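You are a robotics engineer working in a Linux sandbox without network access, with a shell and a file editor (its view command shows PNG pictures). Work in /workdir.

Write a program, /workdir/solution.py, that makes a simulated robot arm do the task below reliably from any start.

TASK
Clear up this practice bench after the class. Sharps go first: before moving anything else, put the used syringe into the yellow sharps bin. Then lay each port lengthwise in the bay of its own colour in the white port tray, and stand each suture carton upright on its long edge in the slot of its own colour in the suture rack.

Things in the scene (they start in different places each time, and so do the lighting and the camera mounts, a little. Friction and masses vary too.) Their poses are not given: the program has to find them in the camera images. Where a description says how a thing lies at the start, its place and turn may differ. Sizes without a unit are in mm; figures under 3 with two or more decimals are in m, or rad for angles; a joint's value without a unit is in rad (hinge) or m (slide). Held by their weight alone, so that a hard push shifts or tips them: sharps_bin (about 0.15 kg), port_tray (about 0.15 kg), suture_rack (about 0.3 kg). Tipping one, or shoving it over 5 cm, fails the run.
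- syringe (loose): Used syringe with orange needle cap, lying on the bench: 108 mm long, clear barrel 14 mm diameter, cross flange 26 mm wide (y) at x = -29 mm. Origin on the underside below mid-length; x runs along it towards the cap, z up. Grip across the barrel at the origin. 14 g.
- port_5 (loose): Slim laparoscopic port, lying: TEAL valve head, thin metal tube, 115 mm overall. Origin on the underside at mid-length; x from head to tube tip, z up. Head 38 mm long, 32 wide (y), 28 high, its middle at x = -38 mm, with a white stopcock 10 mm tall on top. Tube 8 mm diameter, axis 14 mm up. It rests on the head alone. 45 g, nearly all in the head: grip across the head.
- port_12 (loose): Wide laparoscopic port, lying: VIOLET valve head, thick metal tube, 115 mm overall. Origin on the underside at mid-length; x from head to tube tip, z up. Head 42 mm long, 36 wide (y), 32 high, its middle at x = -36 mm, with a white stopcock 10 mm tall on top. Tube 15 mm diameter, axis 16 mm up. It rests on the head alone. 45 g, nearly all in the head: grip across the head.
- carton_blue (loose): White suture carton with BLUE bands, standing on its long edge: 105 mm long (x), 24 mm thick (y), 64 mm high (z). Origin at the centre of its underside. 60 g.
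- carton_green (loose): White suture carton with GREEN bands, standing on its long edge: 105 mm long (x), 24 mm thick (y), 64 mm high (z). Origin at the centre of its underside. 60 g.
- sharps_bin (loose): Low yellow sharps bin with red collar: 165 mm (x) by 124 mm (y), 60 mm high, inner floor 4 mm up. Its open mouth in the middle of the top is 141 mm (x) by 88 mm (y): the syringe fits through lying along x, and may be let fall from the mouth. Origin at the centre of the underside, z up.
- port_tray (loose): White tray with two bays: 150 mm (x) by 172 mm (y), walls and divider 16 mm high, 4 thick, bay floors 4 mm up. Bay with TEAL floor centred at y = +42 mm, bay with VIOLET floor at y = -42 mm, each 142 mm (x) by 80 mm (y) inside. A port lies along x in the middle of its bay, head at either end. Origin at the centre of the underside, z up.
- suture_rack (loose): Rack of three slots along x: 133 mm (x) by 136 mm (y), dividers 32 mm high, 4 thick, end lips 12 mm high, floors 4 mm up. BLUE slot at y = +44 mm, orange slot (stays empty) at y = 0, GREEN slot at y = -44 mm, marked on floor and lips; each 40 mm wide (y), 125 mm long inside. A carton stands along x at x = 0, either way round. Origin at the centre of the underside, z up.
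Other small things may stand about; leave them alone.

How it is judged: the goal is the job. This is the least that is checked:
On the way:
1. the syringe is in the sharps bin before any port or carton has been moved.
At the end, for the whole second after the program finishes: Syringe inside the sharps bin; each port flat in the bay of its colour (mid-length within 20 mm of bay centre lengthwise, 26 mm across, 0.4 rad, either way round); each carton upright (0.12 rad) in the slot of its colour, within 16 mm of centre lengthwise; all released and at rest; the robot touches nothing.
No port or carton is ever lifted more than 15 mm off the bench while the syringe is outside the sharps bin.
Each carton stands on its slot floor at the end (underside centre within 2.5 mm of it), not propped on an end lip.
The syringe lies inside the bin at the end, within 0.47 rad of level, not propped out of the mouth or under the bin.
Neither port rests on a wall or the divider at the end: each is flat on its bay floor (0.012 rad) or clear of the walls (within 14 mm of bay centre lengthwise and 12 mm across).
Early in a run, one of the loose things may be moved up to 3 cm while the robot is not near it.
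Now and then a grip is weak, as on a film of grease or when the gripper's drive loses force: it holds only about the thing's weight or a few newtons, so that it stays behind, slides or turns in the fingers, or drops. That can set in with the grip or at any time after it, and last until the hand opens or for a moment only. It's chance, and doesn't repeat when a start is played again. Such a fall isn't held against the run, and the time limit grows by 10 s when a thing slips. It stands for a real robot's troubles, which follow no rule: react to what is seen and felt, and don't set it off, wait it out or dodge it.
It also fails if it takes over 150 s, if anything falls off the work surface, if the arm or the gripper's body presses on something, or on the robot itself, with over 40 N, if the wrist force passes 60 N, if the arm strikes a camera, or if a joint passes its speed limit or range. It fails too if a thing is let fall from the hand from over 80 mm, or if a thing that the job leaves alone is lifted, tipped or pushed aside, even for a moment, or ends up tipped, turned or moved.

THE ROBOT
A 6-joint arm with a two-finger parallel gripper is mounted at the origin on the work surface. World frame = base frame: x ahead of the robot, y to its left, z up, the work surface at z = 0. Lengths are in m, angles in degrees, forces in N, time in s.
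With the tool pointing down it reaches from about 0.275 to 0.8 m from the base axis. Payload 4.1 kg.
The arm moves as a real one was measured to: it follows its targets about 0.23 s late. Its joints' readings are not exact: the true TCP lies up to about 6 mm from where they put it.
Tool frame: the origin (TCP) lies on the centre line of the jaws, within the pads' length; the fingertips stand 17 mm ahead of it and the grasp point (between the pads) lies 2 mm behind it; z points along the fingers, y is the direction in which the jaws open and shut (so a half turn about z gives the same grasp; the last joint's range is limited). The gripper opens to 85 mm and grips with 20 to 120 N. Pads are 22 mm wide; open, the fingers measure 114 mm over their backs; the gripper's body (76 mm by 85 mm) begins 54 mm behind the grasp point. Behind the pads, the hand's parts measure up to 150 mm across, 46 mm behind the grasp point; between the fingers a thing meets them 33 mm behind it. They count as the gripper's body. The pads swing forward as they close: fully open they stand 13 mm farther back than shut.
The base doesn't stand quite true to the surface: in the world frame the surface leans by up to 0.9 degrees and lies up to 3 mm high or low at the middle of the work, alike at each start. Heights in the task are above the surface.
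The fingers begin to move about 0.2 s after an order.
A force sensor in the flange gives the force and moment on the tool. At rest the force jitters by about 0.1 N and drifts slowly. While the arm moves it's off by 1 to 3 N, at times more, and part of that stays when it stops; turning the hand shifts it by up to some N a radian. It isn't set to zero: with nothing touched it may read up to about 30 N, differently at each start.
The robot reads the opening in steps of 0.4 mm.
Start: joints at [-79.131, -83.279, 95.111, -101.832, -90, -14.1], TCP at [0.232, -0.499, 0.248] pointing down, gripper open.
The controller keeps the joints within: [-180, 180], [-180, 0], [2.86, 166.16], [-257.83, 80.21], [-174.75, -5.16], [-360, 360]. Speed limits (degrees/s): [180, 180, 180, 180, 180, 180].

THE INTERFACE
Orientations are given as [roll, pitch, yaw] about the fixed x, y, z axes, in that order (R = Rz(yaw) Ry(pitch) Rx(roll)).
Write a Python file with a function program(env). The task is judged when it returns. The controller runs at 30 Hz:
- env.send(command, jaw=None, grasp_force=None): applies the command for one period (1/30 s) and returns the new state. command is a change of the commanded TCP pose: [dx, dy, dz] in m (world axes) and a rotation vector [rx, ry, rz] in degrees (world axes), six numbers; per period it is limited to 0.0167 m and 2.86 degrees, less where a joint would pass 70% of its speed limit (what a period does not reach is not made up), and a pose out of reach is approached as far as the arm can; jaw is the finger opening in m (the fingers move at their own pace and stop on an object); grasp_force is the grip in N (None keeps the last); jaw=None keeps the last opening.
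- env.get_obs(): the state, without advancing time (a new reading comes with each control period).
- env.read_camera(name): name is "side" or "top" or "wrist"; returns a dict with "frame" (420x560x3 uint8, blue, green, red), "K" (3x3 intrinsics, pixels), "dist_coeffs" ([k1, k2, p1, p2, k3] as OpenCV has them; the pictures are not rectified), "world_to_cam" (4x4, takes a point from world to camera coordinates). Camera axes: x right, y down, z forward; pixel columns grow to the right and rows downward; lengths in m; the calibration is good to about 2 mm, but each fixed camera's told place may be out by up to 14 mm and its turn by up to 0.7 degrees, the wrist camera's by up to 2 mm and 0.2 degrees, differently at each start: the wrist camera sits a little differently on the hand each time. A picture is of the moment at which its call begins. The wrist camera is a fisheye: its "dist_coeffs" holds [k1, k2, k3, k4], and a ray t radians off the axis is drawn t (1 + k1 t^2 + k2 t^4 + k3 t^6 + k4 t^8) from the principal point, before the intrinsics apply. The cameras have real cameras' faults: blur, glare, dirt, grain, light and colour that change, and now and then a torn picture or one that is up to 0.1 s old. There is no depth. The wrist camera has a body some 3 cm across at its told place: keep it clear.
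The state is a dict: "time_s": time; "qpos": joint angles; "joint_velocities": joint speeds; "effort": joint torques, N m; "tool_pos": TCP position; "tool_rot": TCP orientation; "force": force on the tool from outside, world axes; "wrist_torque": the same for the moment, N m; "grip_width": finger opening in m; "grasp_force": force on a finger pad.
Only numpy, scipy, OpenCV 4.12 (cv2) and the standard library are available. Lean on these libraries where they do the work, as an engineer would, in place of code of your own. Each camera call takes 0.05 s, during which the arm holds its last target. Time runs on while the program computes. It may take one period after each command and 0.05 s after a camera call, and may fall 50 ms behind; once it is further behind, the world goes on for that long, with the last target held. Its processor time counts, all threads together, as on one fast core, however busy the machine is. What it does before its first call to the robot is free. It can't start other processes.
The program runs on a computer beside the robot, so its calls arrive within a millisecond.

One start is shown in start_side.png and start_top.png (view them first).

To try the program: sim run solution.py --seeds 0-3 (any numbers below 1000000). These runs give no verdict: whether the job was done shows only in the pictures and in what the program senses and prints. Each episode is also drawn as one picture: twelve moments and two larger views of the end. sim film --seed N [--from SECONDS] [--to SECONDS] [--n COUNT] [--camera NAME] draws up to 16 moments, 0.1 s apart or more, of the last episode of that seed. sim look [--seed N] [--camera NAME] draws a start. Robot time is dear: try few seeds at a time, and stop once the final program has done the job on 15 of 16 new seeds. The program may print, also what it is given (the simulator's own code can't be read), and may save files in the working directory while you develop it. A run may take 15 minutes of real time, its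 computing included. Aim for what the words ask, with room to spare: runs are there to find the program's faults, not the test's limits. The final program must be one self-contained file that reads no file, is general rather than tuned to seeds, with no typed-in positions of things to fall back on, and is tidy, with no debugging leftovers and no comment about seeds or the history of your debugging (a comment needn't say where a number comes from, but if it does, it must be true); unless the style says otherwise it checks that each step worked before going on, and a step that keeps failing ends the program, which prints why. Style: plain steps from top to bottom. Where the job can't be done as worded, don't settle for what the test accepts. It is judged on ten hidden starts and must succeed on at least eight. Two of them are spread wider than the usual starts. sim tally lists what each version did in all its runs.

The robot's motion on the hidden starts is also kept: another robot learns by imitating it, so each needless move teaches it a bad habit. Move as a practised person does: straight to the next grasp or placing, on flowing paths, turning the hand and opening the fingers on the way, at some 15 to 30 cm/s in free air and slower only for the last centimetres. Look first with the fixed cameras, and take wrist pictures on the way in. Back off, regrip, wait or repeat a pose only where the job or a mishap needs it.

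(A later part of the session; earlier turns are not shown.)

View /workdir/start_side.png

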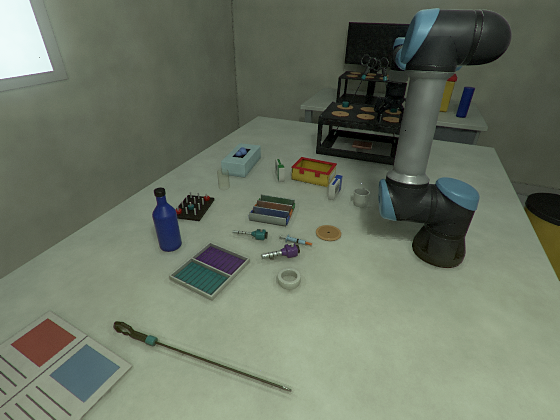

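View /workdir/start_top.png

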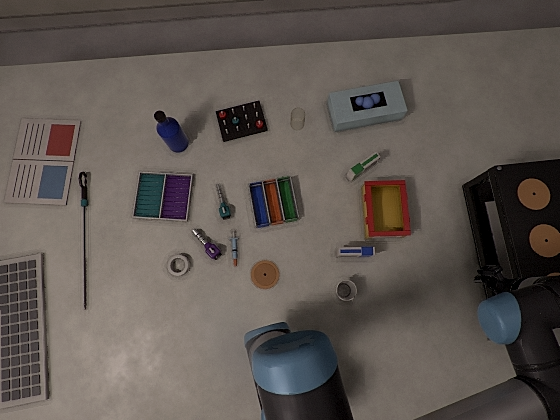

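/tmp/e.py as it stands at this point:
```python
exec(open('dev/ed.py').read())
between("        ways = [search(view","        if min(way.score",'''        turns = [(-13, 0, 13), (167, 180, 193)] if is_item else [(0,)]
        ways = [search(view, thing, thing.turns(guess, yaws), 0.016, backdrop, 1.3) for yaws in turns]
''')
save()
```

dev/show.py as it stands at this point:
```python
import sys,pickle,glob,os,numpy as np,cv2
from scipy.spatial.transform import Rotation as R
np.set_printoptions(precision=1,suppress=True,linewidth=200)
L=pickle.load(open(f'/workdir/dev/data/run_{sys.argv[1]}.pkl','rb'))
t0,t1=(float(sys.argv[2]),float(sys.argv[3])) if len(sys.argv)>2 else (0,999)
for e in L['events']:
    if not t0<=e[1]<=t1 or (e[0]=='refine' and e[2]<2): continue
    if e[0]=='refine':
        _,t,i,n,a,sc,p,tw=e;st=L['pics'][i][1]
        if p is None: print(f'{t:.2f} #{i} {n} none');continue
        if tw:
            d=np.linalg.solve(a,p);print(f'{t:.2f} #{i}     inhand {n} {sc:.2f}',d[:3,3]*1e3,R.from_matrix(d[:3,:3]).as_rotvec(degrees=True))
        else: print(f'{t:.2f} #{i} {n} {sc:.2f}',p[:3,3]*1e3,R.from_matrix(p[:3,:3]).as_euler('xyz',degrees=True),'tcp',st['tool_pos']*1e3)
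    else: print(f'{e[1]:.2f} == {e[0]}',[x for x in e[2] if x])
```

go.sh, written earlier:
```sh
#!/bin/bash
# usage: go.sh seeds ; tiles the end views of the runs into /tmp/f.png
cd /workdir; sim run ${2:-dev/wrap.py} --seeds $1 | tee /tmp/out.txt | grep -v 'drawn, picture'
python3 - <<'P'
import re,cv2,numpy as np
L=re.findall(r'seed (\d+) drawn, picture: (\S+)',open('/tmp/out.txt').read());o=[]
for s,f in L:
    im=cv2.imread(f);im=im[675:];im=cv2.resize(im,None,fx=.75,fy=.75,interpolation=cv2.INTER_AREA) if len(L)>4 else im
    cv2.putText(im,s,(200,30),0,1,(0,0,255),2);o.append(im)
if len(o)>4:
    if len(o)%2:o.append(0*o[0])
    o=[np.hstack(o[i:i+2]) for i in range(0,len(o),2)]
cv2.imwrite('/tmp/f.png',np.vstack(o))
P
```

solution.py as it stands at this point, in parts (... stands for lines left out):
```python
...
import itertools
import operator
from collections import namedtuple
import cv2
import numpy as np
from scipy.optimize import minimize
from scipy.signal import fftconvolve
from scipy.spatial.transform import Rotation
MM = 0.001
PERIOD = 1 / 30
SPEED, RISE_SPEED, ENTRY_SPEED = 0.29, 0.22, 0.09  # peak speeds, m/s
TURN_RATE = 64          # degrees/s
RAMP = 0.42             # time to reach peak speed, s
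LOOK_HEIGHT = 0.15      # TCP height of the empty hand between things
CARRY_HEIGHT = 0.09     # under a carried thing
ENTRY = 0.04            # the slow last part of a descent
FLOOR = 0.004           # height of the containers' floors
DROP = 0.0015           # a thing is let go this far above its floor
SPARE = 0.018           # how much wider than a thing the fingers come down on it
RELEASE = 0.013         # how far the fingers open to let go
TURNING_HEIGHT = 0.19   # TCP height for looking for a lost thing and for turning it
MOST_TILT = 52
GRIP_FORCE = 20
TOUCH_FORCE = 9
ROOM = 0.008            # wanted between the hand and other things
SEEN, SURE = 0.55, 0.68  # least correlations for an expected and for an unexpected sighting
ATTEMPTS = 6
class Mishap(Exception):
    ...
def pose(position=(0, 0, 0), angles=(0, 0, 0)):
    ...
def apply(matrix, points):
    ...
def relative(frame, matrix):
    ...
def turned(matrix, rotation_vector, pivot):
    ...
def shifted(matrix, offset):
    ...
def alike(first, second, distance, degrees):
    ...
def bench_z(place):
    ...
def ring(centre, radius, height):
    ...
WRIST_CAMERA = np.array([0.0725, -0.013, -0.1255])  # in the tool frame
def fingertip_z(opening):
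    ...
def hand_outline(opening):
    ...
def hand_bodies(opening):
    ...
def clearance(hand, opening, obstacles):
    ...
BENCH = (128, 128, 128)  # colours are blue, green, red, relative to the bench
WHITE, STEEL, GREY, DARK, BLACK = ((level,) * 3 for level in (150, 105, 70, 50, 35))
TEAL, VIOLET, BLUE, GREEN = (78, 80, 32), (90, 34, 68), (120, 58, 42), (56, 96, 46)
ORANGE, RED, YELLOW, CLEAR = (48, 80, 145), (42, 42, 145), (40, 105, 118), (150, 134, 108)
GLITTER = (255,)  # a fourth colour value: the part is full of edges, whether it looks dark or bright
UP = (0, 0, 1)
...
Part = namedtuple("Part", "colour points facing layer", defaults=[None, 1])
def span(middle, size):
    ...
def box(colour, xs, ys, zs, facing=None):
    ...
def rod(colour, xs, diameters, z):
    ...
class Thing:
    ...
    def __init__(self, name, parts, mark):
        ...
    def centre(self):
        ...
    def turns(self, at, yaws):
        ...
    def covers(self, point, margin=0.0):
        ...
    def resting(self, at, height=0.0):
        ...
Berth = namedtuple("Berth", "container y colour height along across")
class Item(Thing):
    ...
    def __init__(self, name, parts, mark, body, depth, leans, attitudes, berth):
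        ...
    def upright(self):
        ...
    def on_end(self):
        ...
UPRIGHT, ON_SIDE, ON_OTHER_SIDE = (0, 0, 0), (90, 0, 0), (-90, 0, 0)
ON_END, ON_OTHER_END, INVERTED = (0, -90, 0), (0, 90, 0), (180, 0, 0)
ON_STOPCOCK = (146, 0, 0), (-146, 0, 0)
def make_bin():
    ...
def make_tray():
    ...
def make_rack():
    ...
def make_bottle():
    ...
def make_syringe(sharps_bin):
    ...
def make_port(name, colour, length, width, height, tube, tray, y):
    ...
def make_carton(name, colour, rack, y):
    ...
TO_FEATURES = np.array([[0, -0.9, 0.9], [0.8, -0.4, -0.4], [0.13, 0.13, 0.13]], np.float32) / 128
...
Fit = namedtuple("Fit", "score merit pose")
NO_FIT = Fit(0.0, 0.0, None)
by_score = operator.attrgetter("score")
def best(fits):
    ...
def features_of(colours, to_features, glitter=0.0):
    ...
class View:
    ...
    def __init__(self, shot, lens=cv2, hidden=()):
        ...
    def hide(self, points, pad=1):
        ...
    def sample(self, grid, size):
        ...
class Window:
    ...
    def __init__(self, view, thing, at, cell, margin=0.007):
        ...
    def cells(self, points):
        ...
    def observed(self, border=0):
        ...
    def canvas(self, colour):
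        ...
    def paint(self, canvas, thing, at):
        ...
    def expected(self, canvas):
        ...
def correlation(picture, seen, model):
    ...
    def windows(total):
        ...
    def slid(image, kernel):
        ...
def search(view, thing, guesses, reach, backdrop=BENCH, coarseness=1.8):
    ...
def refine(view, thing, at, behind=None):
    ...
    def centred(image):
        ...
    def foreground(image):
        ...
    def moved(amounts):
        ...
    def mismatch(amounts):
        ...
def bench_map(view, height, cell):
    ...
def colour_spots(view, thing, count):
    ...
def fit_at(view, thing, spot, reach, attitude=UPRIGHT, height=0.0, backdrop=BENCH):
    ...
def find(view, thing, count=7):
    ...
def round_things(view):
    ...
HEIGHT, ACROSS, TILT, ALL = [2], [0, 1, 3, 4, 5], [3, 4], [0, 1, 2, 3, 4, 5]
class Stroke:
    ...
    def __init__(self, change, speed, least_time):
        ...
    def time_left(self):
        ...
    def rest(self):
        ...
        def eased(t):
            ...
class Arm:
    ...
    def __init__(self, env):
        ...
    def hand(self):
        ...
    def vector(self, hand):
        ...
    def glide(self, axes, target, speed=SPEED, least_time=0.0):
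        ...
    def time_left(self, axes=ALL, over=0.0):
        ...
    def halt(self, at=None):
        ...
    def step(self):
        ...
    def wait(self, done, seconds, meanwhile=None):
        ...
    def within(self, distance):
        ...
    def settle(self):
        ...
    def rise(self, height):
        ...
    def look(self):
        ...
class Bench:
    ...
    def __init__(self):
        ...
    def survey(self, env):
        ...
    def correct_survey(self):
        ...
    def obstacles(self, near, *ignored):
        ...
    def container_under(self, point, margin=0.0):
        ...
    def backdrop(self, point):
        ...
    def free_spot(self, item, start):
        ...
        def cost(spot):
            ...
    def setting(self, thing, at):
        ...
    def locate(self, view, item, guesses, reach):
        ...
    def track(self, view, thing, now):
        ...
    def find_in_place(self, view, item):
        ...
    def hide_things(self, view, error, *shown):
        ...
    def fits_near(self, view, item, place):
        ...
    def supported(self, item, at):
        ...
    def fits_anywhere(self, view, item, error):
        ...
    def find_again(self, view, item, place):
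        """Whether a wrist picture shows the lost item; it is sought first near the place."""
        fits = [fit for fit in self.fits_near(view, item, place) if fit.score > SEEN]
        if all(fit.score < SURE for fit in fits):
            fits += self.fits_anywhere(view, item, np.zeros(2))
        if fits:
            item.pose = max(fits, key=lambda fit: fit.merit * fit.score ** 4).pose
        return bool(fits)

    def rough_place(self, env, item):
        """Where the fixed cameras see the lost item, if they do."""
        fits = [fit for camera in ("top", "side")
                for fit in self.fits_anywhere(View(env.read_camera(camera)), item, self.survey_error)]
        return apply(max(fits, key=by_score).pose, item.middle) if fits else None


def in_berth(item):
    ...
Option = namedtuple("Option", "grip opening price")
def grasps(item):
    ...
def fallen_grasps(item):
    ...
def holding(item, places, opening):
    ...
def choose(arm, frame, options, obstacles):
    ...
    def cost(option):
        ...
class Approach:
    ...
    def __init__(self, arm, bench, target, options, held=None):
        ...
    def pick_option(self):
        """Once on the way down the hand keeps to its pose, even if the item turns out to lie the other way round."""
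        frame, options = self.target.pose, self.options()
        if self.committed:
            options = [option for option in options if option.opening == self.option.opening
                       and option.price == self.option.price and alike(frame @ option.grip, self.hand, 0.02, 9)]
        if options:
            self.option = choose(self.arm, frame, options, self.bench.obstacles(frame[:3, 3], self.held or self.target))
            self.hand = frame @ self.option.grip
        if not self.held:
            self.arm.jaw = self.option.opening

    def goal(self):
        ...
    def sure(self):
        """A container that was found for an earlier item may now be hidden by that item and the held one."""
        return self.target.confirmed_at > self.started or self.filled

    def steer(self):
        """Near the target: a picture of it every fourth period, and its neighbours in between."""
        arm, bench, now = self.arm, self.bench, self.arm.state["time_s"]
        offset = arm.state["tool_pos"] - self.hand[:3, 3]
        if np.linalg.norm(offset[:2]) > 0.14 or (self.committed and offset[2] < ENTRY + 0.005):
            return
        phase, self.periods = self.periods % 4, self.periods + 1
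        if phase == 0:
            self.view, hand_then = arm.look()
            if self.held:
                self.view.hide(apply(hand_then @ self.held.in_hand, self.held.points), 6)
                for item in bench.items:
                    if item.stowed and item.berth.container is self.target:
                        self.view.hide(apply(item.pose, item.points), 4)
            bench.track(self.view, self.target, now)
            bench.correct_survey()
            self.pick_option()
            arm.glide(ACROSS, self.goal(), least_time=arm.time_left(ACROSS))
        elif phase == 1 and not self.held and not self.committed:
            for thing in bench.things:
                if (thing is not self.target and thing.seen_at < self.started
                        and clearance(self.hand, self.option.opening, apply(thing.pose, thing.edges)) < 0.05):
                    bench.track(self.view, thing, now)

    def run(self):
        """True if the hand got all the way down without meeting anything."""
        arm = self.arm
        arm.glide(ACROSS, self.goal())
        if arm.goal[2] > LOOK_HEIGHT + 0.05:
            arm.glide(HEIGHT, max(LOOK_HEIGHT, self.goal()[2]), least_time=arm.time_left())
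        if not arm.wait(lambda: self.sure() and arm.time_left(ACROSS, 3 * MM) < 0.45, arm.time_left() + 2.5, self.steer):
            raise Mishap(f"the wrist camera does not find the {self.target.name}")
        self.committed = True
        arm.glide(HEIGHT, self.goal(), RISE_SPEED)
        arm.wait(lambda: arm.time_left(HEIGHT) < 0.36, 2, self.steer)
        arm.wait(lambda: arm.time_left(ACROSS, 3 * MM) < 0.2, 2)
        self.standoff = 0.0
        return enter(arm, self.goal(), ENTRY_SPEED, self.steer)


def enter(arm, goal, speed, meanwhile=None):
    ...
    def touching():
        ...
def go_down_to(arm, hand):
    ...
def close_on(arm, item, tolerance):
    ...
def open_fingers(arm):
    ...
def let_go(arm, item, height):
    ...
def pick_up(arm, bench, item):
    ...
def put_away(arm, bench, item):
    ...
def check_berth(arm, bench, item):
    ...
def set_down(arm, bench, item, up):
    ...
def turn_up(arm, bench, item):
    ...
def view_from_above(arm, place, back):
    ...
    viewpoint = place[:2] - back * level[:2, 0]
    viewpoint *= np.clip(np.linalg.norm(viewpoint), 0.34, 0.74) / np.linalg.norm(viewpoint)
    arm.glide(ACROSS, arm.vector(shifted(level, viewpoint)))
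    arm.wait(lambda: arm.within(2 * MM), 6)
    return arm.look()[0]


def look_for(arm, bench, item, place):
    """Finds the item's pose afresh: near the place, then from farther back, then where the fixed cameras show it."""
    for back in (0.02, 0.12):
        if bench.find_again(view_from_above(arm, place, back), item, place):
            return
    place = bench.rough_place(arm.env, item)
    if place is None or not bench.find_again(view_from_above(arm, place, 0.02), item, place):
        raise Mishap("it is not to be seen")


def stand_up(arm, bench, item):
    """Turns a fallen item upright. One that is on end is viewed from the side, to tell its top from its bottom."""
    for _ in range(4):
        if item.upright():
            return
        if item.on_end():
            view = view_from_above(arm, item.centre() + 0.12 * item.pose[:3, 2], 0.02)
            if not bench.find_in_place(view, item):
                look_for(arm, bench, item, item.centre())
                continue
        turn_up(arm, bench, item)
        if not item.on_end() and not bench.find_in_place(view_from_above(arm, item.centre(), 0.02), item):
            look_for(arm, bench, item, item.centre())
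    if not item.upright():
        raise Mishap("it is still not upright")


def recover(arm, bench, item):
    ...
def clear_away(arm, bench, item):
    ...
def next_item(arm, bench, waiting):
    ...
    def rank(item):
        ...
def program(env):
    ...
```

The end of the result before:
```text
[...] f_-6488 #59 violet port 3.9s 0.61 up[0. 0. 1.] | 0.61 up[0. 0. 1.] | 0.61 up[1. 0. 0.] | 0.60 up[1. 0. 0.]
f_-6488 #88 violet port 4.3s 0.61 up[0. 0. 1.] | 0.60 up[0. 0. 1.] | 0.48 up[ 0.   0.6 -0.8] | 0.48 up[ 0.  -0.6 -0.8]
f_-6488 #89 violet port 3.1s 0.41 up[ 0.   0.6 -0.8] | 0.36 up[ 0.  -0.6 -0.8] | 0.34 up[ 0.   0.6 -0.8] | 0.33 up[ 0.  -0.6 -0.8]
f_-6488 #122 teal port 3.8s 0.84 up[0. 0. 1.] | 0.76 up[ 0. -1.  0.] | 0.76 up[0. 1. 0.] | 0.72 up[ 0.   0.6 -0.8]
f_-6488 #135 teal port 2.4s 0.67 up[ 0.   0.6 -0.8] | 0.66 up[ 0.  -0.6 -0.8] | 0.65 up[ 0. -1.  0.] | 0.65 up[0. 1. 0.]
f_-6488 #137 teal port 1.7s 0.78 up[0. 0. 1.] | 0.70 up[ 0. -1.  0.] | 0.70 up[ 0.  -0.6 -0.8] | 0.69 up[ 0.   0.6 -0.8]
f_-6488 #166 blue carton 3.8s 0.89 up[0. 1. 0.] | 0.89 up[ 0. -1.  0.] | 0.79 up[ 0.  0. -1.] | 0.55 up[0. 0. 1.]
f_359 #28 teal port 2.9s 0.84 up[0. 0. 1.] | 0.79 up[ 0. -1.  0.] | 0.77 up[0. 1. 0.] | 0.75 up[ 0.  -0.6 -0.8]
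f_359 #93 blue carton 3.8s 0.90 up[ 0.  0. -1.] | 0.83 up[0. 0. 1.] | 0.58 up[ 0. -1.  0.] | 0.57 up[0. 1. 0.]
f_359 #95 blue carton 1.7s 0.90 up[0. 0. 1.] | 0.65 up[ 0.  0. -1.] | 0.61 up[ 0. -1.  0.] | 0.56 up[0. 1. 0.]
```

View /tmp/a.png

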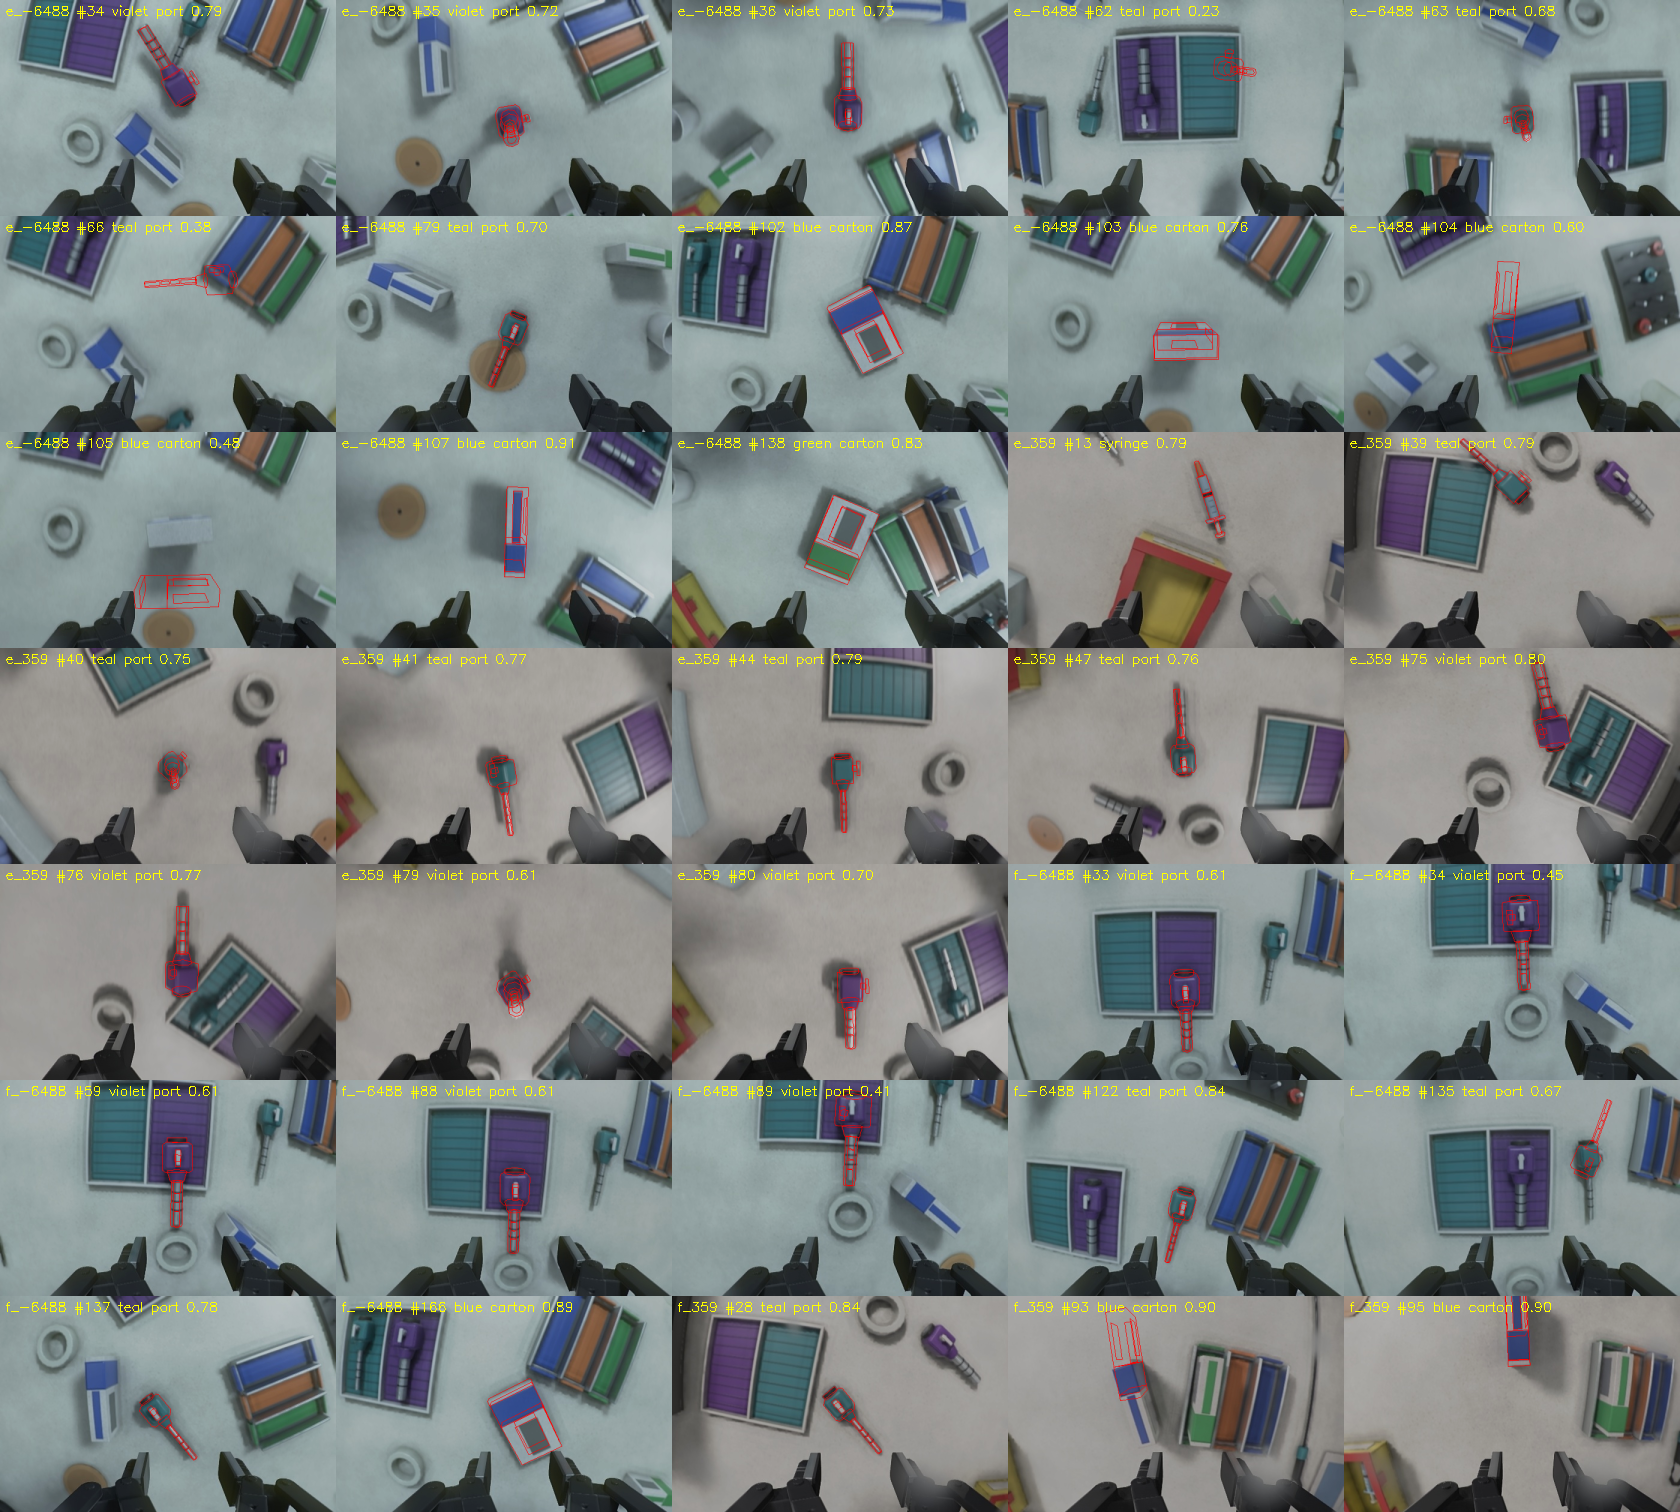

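```bash
cd /workdir && cat > /tmp/e.py <<'E'
exec(open('dev/ed.py').read())
between("def look_for(","def stand_up(",'''def look_for(arm, bench, item, place):
    """Finds the item's pose afresh, from straight above it.

    If it is not near the place, it is sought from farther back and then with the fixed cameras.
    """
    for _ in range(3):
        if bench.find_again(view_from_above(arm, place, 0.02), item, place):
            if np.linalg.norm((apply(item.pose, item.mark) - place)[:2]) < 0.06:
                return
            place = item.centre()
        elif bench.find_again(view_from_above(arm, place, 0.12), item, place):
            place = item.centre()
        else:
            place = bench.rough_place(arm.env, item, place)
    raise Mishap("it is not to be seen")


''')
rep('''    def rough_place(self, env, item):
        """Where the fixed cameras see the lost item, if they do."""''','''    def rough_place(self, env, item, otherwise):
        """Where the fixed cameras see the lost item, if they do."""''')
rep("item.middle) if fits else None","item.middle) if fits else otherwise")
rep('''        fits = [fit for fit in self.fits_near(view, item, place) if fit.score > SEEN]
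        if all(fit.score < SURE for fit in fits):
            fits += self.fits_anywhere(view, item, np.zeros(2))
''','''        fits = [fit for fit in self.fits_near(view, item, place) if fit.score > SEEN]
        if all(fit.score < SURE for fit in fits):
            fits += self.fits_anywhere(view, item, np.zeros(2))
        fits = [fit for fit in fits if fit.score > SURE or abs(fit.pose[2, 0]) < 0.7]  # Few things land on end.
''')
rep("alike(frame @ option.grip, self.hand, 0.02, 9)]","alike(frame @ option.grip, self.hand, 0.02, 20)]")
rep('''        return self.target.confirmed_at > self.started or self.filled
''','''        target = self.target
        return self.filled or (target.confirmed_at > self.started and alike(target.last_fit, target.pose, 7 * MM, 7))
''')
rep("or (self.committed and offset[2] < ENTRY + 0.005):","or (not self.standoff and offset[2] < ENTRY + 0.005):")
between("        if not arm.wait(lambda: self.sure() and","        self.standoff = 0.0",'''        self.line_up(0.45)
        self.committed = True
        arm.glide(HEIGHT, self.goal(), RISE_SPEED)
        arm.wait(lambda: arm.time_left(HEIGHT) < 0.36, 2, self.steer)
        self.line_up(0.2)
''')
rep('''    def run(self):
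''','''    def line_up(self, seconds):
        """Steers until the target's pose is sure and the hand will be over it within the given time."""
        if not self.arm.wait(lambda: self.sure() and self.arm.time_left(ACROSS, 3 * MM) < seconds,
                             self.arm.time_left() + 2.5, self.steer):
            raise Mishap(f"the wrist camera does not find the {self.target.name}")

    def run(self):
''')
save()
E
python3 /tmp/e.py; echo '{"tag":"g"}' > dev/cfg.json; cat dev/summ.py; dev/go.sh 7,9,10,11; python3 dev/summ.py g
```

View /tmp/f.png

```text
import sys,pickle,glob,os;sys.path.insert(0,'/workdir')
from solution import *
np.set_printoptions(precision=1,suppress=True,linewidth=220)
for f in sorted(glob.glob(f'/workdir/dev/data/run_{sys.argv[1]}*'),key=os.path.getmtime):
    L=pickle.load(open(f,'rb'));S=[s[2] for s in L['steps']];t=np.array([s['time_s'] for s in S]);F=np.array([s['force'] for s in S]);B=Bench()
    for th in B.things: th.pose=L['final'][th.name]
    o=f.split('run_')[1][:-4]+f' start {t[0]:.1f} '
    for e in L['events']:
        if e[0]=='close_on':
            i=np.searchsorted(t,e[1]);s=S[min(i+6,len(S)-1)];o+=f"| {e[2][1][:4]} w{s['grip_width']*1e3:.0f} lean{(S[i]['tool_rot'][0])%360-180:.0f} f{np.linalg.norm(F[i-20:i+6]-F[i-25],axis=1).max():.0f} "
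    print(o);print('     ',' '.join(f"{it.name[:4]} {(apply(relative(it.berth.container.pose,it.pose),it.middle)[:2]-(0,it.berth.y))*1e3}" for it in B.items))
    P=np.array([s['tool_pos'] for s in S]);v=np.linalg.norm(np.gradient(P,t,axis=0),axis=1);hov=(v<.025)&(P[:,2]>.09)&(t>t[0]+.5)&(t<t[-1]-.5)
    G=np.array([s['grasp_force'] for s in S]);W=np.array([s['grip_width'] for s in S]);J=np.array([s[1] for s in L['steps']])
    weak=t[1:][(G[1:]<10)&(G[:-1]>=10)&(J[1:]==0)]
    print('      hover at',sorted(set(np.round(t[hov]*2)/2)) and np.array(sorted(set(np.round(t[hov]*2)/2))),'weak',weak,'late',round(float(np.maximum(np.diff(t)-.0834,0).sum()),2))
seed 7: ran (39.75 s, 0.8 s of it while the program computed)
  peaks (forces smoothed over 0.04 s; joint_speed as a share of its limit): {'wrist_N': 5.54, 'joint_speed': 0.44}
  printed:
    The bench is clear.
    log g_-6488 t 38.5
seed 9: ran (34.12 s, 1.92 s of it while the program computed)
  peaks (forces smoothed over 0.04 s; joint_speed as a share of its limit): {'wrist_N': 3.05, 'joint_speed': 0.37}
  printed:
    6.8 s, syringe: it slipped out of the fingers.
    13.4 s, syringe: the wrist camera does not find the syringe.
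    18.2 s, syringe: the wrist camera does not find the syringe.
    23.1 s, syringe: the wrist camera does not find the syringe.
    28.0 s, syringe: the wrist camera does not find the syringe.
    32.8 s, syringe: the wrist camera does not find the syringe.
    Stopped: the syringe could not be put away in 6 attempts.
    log g_128 t 32.8
seed 10: ran (44.48 s, 0.62 s of it while the program computed)
  peaks (forces smoothed over 0.04 s; joint_speed as a share of its limit): {'wrist_N': 4.33, 'joint_speed': 0.36}
  printed:
    11.4 s, teal port: it slipped out of the fingers.
    14.5 s, teal port: it slipped out of the fingers.
    The bench is clear.
    log g_-4764 t 43.2
seed 11: stopped at 4.31 s: the force at the wrist passed 60 N (4.31 s, 0.53 s of it while the program computed)
  peaks (forces smoothed over 0.04 s; joint_speed as a share of its limit): {'wrist_N': 61.13, 'joint_speed': 0.25}
  printed:
    4.3 s, syringe: the hand met something on the way down.
    log g_-4102 t 4.3
4 run
g_-4102 start 0.7 
      blue [ 205.8 -369.3] gree [ -34.8 -164.7] viol [-156.6   85.5] teal [-239.    84.5] syri [ 70.4 -88. ]
      hover at [] weak [] late 0.0
g_-6488 start 0.9 | syri w13 lean0 f4 | viol w36 lean0 f12 | teal w32 lean-6 f5 | blue w24 lean-0 f9 | gree w24 lean0 f3 
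      blue [-0.   0.8] gree [-1.   1.3] viol [-4.6 -5.4] teal [-1.7  1. ] syri [-2.3  2.4]
      hover at [32.] weak [] late 0.05
g_-4764 start 0.8 | syri w13 lean-0 f3 | teal w32 lean-0 f7 | teal w32 lean-0 f8 | teal w32 lean-0 f7 | viol w36 lean0 f8 | gree w24 lean0 f5 | blue w24 lean-0 f9 
      blue [-1.7  1.9] gree [-2.5  0.5] viol [0.4 2.5] teal [-1.2  3.9] syri [-2.8  3.6]
      hover at [12.  12.5 15.  15.5] weak [11.2 14.2] late 0.15
g_128 start 0.5 | syri w13 lean0 f3 
      blue [-240.5   78.3] gree [-138.6  149.9] viol [-132.4 -282.2] teal [-181.8 -577.7] syri [ 11.2 -85.5]
      hover at [ 3.   7.   7.5  8.5  9.  10.  10.5 11.  11.5 12.  12.5 13.  13.5 14.  14.5 15.  15.5 16.  16.5 17.  17.5 18.  18.5 19.  19.5 20.  20.5 21.  21.5 22.  22.5 23.  23.5 24.  24.5 25.  25.5 26.  26.5 27.  27.5 28.  28.5
 29.  29.5 30.  30.5 31.  31.5 32.  32.5] weak [6.5] late 1.68
```

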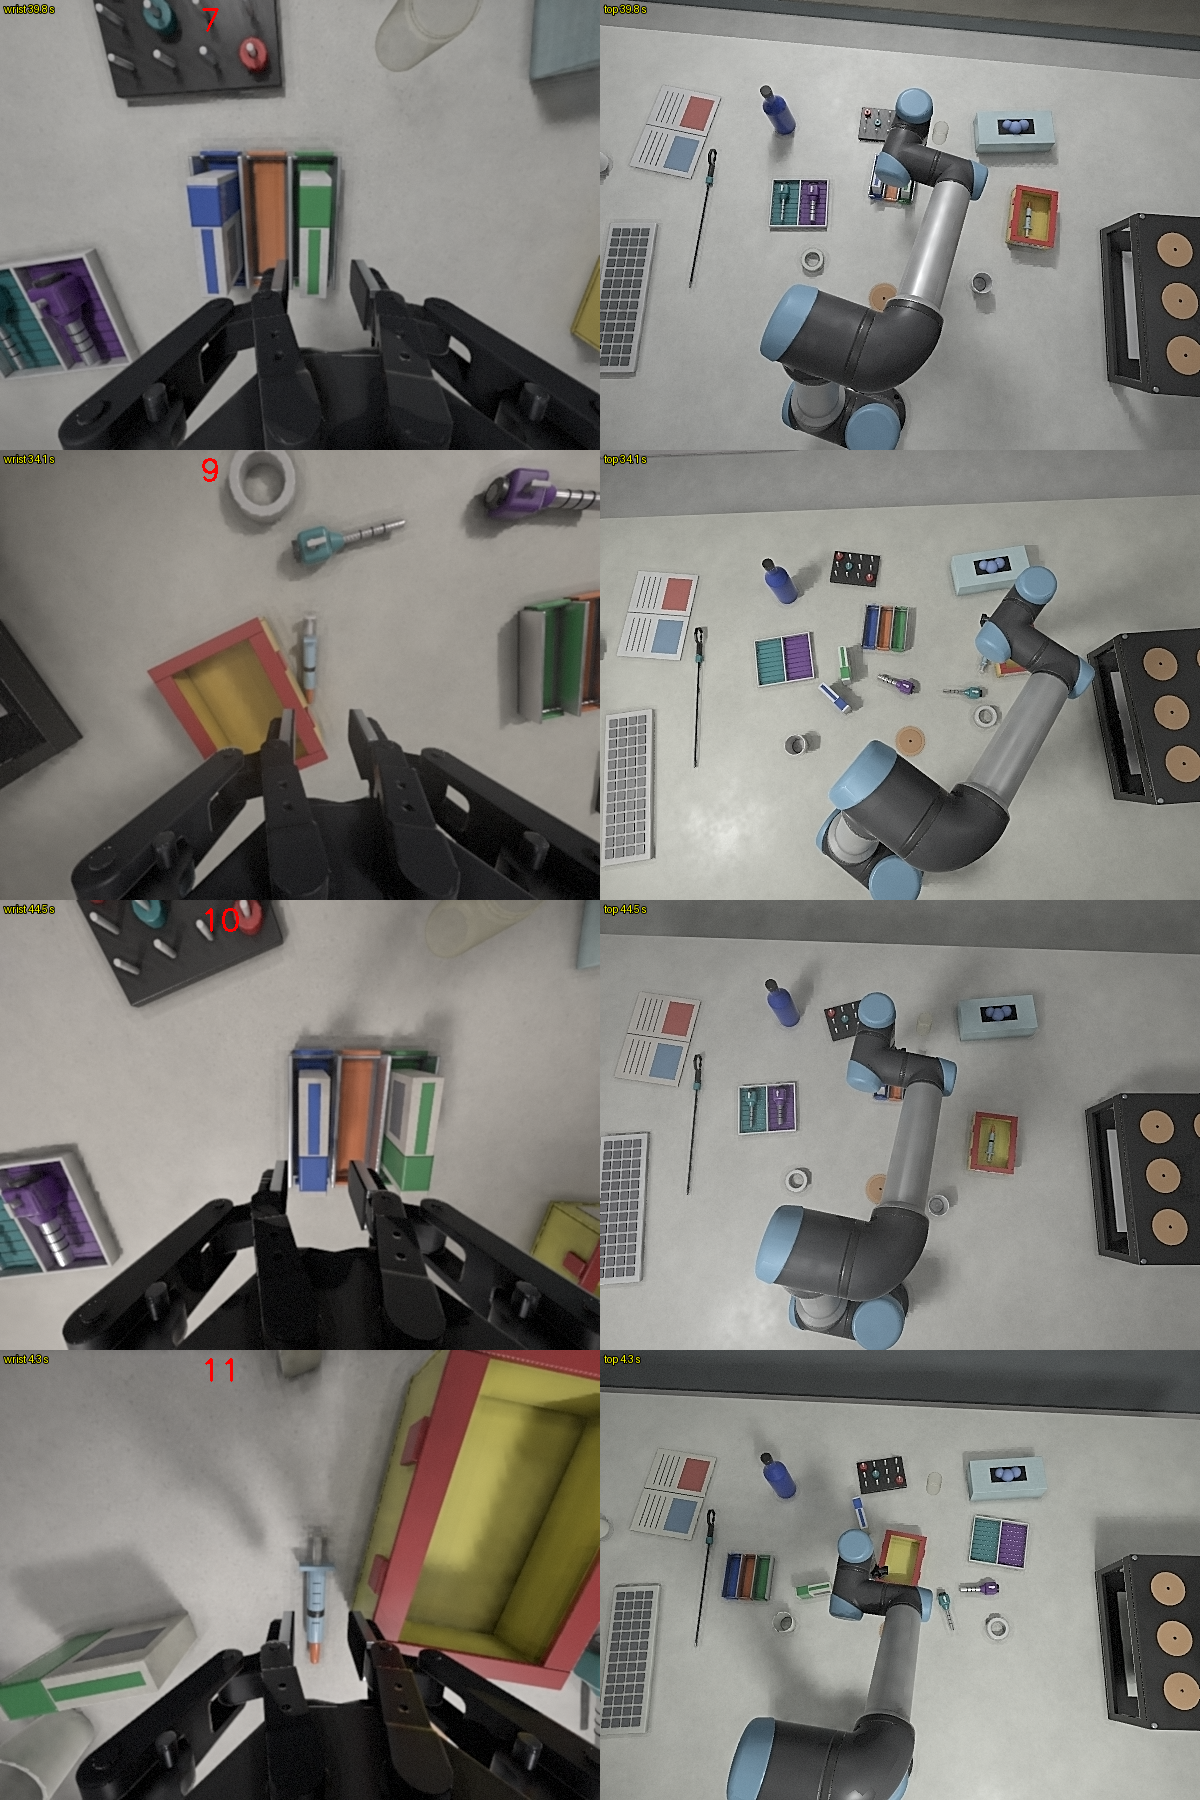

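```bash
cd /workdir && python3 dev/show.py g_-4102; python3 dev/show.py g_128 0 14;  python3 - <<'E'
import pickle,numpy as np
from solution import *
np.set_printoptions(precision=1,suppress=True,linewidth=200)
L=pickle.load(open('dev/data/run_g_-4102.pkl','rb'))
for c,j,s in L['steps'][-22:]:
    print(round(s['time_s'],2),s['tool_pos']*1e3,s['tool_rot'],s['force'],s['wrist_torque'],round(s['grip_width']*1e3))
B=Bench()
for t in B.things:t.pose=L['final'][t.name];print(t.name,t.pose[:3,3]*1e3,np.degrees(np.arctan2(t.pose[1,0],t.pose[0,0])))
it=B.syringe
for o in grasps(it): print(round(o.price,1),o.opening,round(clearance(it.pose@o.grip,o.opening,B.obstacles(it.centre(),it))*1e3,1))
print(clearance(pose(s['tool_pos'],s['tool_rot']),s['grip_width'],B.obstacles(it.centre(),it)))
E
```

```text
2.86 #2 syringe 0.59 [499.3  85.8   5.1] [   0.    0. -175.] tcp [427.1 -15.6 171.5]
2.94 #2 sharps bin 0.81 [558.7 -11.7   7.3] [  0.    0.  172.7] tcp [427.1 -15.6 171.5]
2.94 #2 green carton none
3.04 #3 syringe 0.73 [500.   85.    5.1] [   0.     0.  -177.1] tcp [444.4  28.9 164.5]
3.12 #3 green carton none
3.23 #4 syringe 0.74 [500.6  84.8   5.1] [   0.     0.  -177.7] tcp [461.3  64.  158.7]
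3.41 #5 syringe 0.72 [500.4  84.4   5.1] [   0.     0.  -178.3] tcp [479.9  84.4 153.6]
3.59 #6 syringe 0.70 [500.3  84.2   5.1] [   0.     0.  -177.8] tcp [493.4  88.8 147.2]
3.77 #7 syringe 0.71 [500.1  84.1   5.1] [   0.     0.  -178.2] tcp [498.7  86.5 133. ]
3.96 #8 syringe 0.71 [502.7  84.9   5.1] [   0.     0.  -178.5] tcp [500.3  84.8 110. ]
4.14 #9 syringe 0.72 [500.1  84.5   5.1] [   0.     0.  -178.4] tcp [500.5  84.3  86. ]
4.26 == enter []
2.30 #2 violet port 0.60 [470.2 -81.2   6.8] [   0.     0.  -129.9] tcp [ 463.1 -201.7  176.4]
2.53 #3 violet port none
2.68 #4 syringe 0.66 [533.9 -99.2   6.9] [ 0.   0.  56.9] tcp [ 520.8 -125.1  158. ]
2.77 #4 violet port 0.50 [478.4 -36.6   6.8] [  0.    0.  116.5] tcp [ 520.8 -125.1  158. ]
2.87 #5 syringe 0.70 [ 531.1 -101.9    6.9] [ 0.   0.  57.4] tcp [ 533.8 -107.7  153.4]
3.05 #6 syringe 0.70 [ 531.4 -101.8    6.9] [ 0.   0.  57.4] tcp [539.4 -99.9 150.9]
3.23 #7 syringe 0.69 [ 531.1 -101.9    6.9] [ 0.   0.  57.4] tcp [ 537.7 -100.5  149.1]
3.42 #8 syringe 0.70 [ 530.8 -103.3    6.9] [ 0.   0.  57.3] tcp [ 534.  -101.6  141.1]
3.60 #9 syringe 0.70 [ 531.1 -102.     6.9] [ 0.   0.  57.1] tcp [ 532.2 -102.   122.2]
3.78 #10 syringe 0.70 [ 531.3 -101.7    6.9] [ 0.   0.  57.5] tcp [ 531.5 -102.6   97.8]
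3.97 #11 syringe 0.71 [ 531.1 -101.6    6.9] [ 0.   0.  57.3] tcp [ 531.2 -102.6   77. ]
4.68 == enter []
5.05 == close_on ['syringe']
6.48 #12 sharps bin 0.79 [ 594.  -387.2    9.6] [   0.     0.  -179.9] tcp [ 570.9 -240.7  116.7]
6.67 #13 sharps bin 0.86 [ 595.6 -380.     9.6] [   0.     0.  -174.3] tcp [ 583.3 -286.8  116.7]
7.02 #14 syringe none
7.02 == look_for ['syringe', 'inplace False']
8.33 #15 syringe 0.62 [ 577.8 -295.3    8.1] [  0.    0.  -21.5] tcp [ 607.4 -305.3  189.9]
8.33 #15 syringe 0.29 [ 577.8 -295.4    7.8] [  0.    0.  159.2] tcp [ 607.4 -305.3  189.9]
8.33 #15 syringe 0.61 [ 577.9 -295.7    8.5] [  0.    0.  -21.5] tcp [ 607.4 -305.3  189.9]
8.33 == look_for ['syringe']
8.33 #16 syringe 0.50 [ 578.3 -295.9    8.1] [  0.    0.  -23.1] tcp [ 607.8 -303.7  190. ]
8.78 #16 sharps bin 0.89 [ 595.8 -379.8    9.6] [   0.     0.  -174.8] tcp [ 607.8 -303.7  190. ]
8.88 #17 syringe 0.50 [ 578.1 -296.     8.1] [  0.    0.  -22.6] tcp [ 607.8 -303.6  190. ]
9.06 #18 syringe 0.50 [ 578.2 -296.     8.1] [  0.   0. -23.] tcp [ 607.2 -303.5  190. ]
9.24 #19 syringe 0.51 [ 578.1 -296.     8.1] [  0.    0.  -22.6] tcp [ 604.1 -302.6  189.9]
9.43 #20 syringe 0.50 [ 576.5 -295.3    8.1] [  0.    0.  -23.2] tcp [ 597.8 -300.9  190. ]
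9.61 #21 syringe 0.51 [ 578.1 -296.1    8.1] [  0.    0.  -21.6] tcp [ 589.9 -298.7  190. ]
9.79 #22 syringe 0.55 [ 578.  -296.     8.1] [  0.    0.  -21.8] tcp [ 583.1 -296.8  190.1]
13.96 #42 syringe 0.59 [ 578.1 -295.9    7.9] [  0.   0. -20.] tcp [ 594.7 -302.   190. ]
13.96 #42 syringe 0.30 [ 578.  -296.2    7.8] [  0.   0. 163.] tcp [ 594.7 -302.   190. ]
13.96 #42 syringe 0.64 [ 578.2 -295.8    8.5] [  0.   0. -20.] tcp [ 594.7 -302.   190. ]
13.96 == look_for ['syringe']
13.96 #43 syringe 0.53 [ 577.6 -296.     8.5] [  0.    0.  -20.9] tcp [ 596.3 -302.6  190. ]
3.34 [473.6  79.1 155.3] [170.8   0.   -0.6] [-1.4  6.2 -3.5] [ 0.3 -0.   0.1] 30
3.38 [476.8  82.  154.5] [170.9   0.    0.1] [-2.   7.  -3.8] [0.4 0.  0.1] 32
3.41 [479.9  84.4 153.6] [171.2   0.    0.8] [-1.9  6.8 -3.3] [0.4 0.  0.1] 32
3.49 [487.2  87.9 151. ] [172.3   0.1   2. ] [-0.9  5.3 -2.7] [ 0.3 -0.   0.1] 32
3.52 [489.6  88.5 149.9] [172.9   0.1   2.4] [-1.3  4.9 -2.1] [ 0.2 -0.   0.1] 32
3.56 [491.7  88.8 148.7] [173.5   0.1   2.6] [-1.9  5.6 -2.3] [ 0.2 -0.   0.1] 32
3.59 [493.4  88.8 147.2] [174.1   0.1   2.8] [-1.6  4.8 -2.3] [ 0.2 -0.   0.1] 32
3.67 [496.5  88.  141.5] [175.9   0.1   2.8] [-2.2  5.8 -2.9] [ 0.1 -0.   0. ] 32
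3.71 [497.3  87.4 138.9] [176.6   0.1   2.7] [-1.9  5.2 -3. ] [ 0.1 -0.   0.1] 32
3.74 [498.1  86.9 136.2] [177.2   0.1   2.6] [-1.9  5.1 -2.5] [ 0. -0.  0.] 32
3.77 [498.7  86.5 133. ] [177.7   0.    2.5] [-0.8  4.8 -2.9] [0.  0.  0.1] 32
3.86 [499.7  85.5 122.8] [178.7   0.    2.3] [-0.8  4.5 -3.6] [-0.  -0.   0.1] 32
3.89 [499.9  85.2 118.5] [179.    0.    2.2] [-0.8  4.5 -4.2] [-0.   0.   0.1] 32
3.92 [500.1  85.  114.4] [179.2   0.    2.2] [-1.5  4.6 -3.1] [-0.  0.  0.] 32
3.96 [500.3  84.8 110. ] [179.4   0.    2.2] [-0.9  5.  -2.6] [-0.  -0.   0.1] 32
4.04 [500.5  84.5  98.3] [179.7   0.    2.1] [-1.   4.3 -3.6] [-0. -0.  0.] 32
4.08 [500.4  84.4  93.9] [179.8   0.    2.1] [-1.4  3.6 -3.6] [-0.   0.   0.1] 32
4.11 [500.4  84.3  89.9] [179.8   0.    2.1] [-1.9  3.6 -3.5] [-0.   0.   0.1] 32
4.14 [500.5  84.3  86. ] [179.9   0.    2. ] [-2.5  3.9 -4.4] [-0.  0.  0.] 32
4.22 [500.8  84.3  76.7] [179.9   0.    1.9] [-1.7  4.7 -3.6] [-0.  -0.   0.1] 32
4.26 [501.2  84.3  73.8] [179.9  -0.    1.8] [-12.1   8.9  41.4] [-0.1  2.9 -0.2] 32
4.29 [502.6  84.3  72.5] [179.9  -0.3   1.8] [-16.1  11.7  69.7] [-0.1  4.  -0.4] 32
sharps bin [558.7 -11.7   7.3] 172.7059800877237
port tray [ 629.4 -310.6    9.7] -6.136634312935223
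suture rack [479.4 444.3   6.7] -0.2845327241153752
blue carton [683.6 117.9   9. ] 20.09695529613118
green carton [443.6 235.7   5.5] 103.46601187414268
violet port [ 478.4 -250.6    7.5] 96.04024934111071
teal port [ 405.3 -159.3    6.4] -161.42217596164838
syringe [500.1  84.5   5.1] -178.410215025284
0.0 0.032 -17.3
0.7 0.024 -17.3
0.8 0.032 -17.3
1.5 0.024 -17.3
1.7 0.032 -16.0
2.4 0.024 -13.7
0.8 0.032 -17.3
1.5 0.024 -17.3
1.7 0.032 -17.3
2.4 0.024 -17.3
0.0 0.032 -17.3
0.7 0.024 -17.3
0.8 0.032 -17.3
1.5 0.024 -17.3
1.7 0.032 -17.3
2.4 0.024 -17.3
0.8 0.032 -17.3
1.5 0.024 -17.3
1.7 0.032 -16.0
2.4 0.024 -13.7
-0.003818568495283399
```

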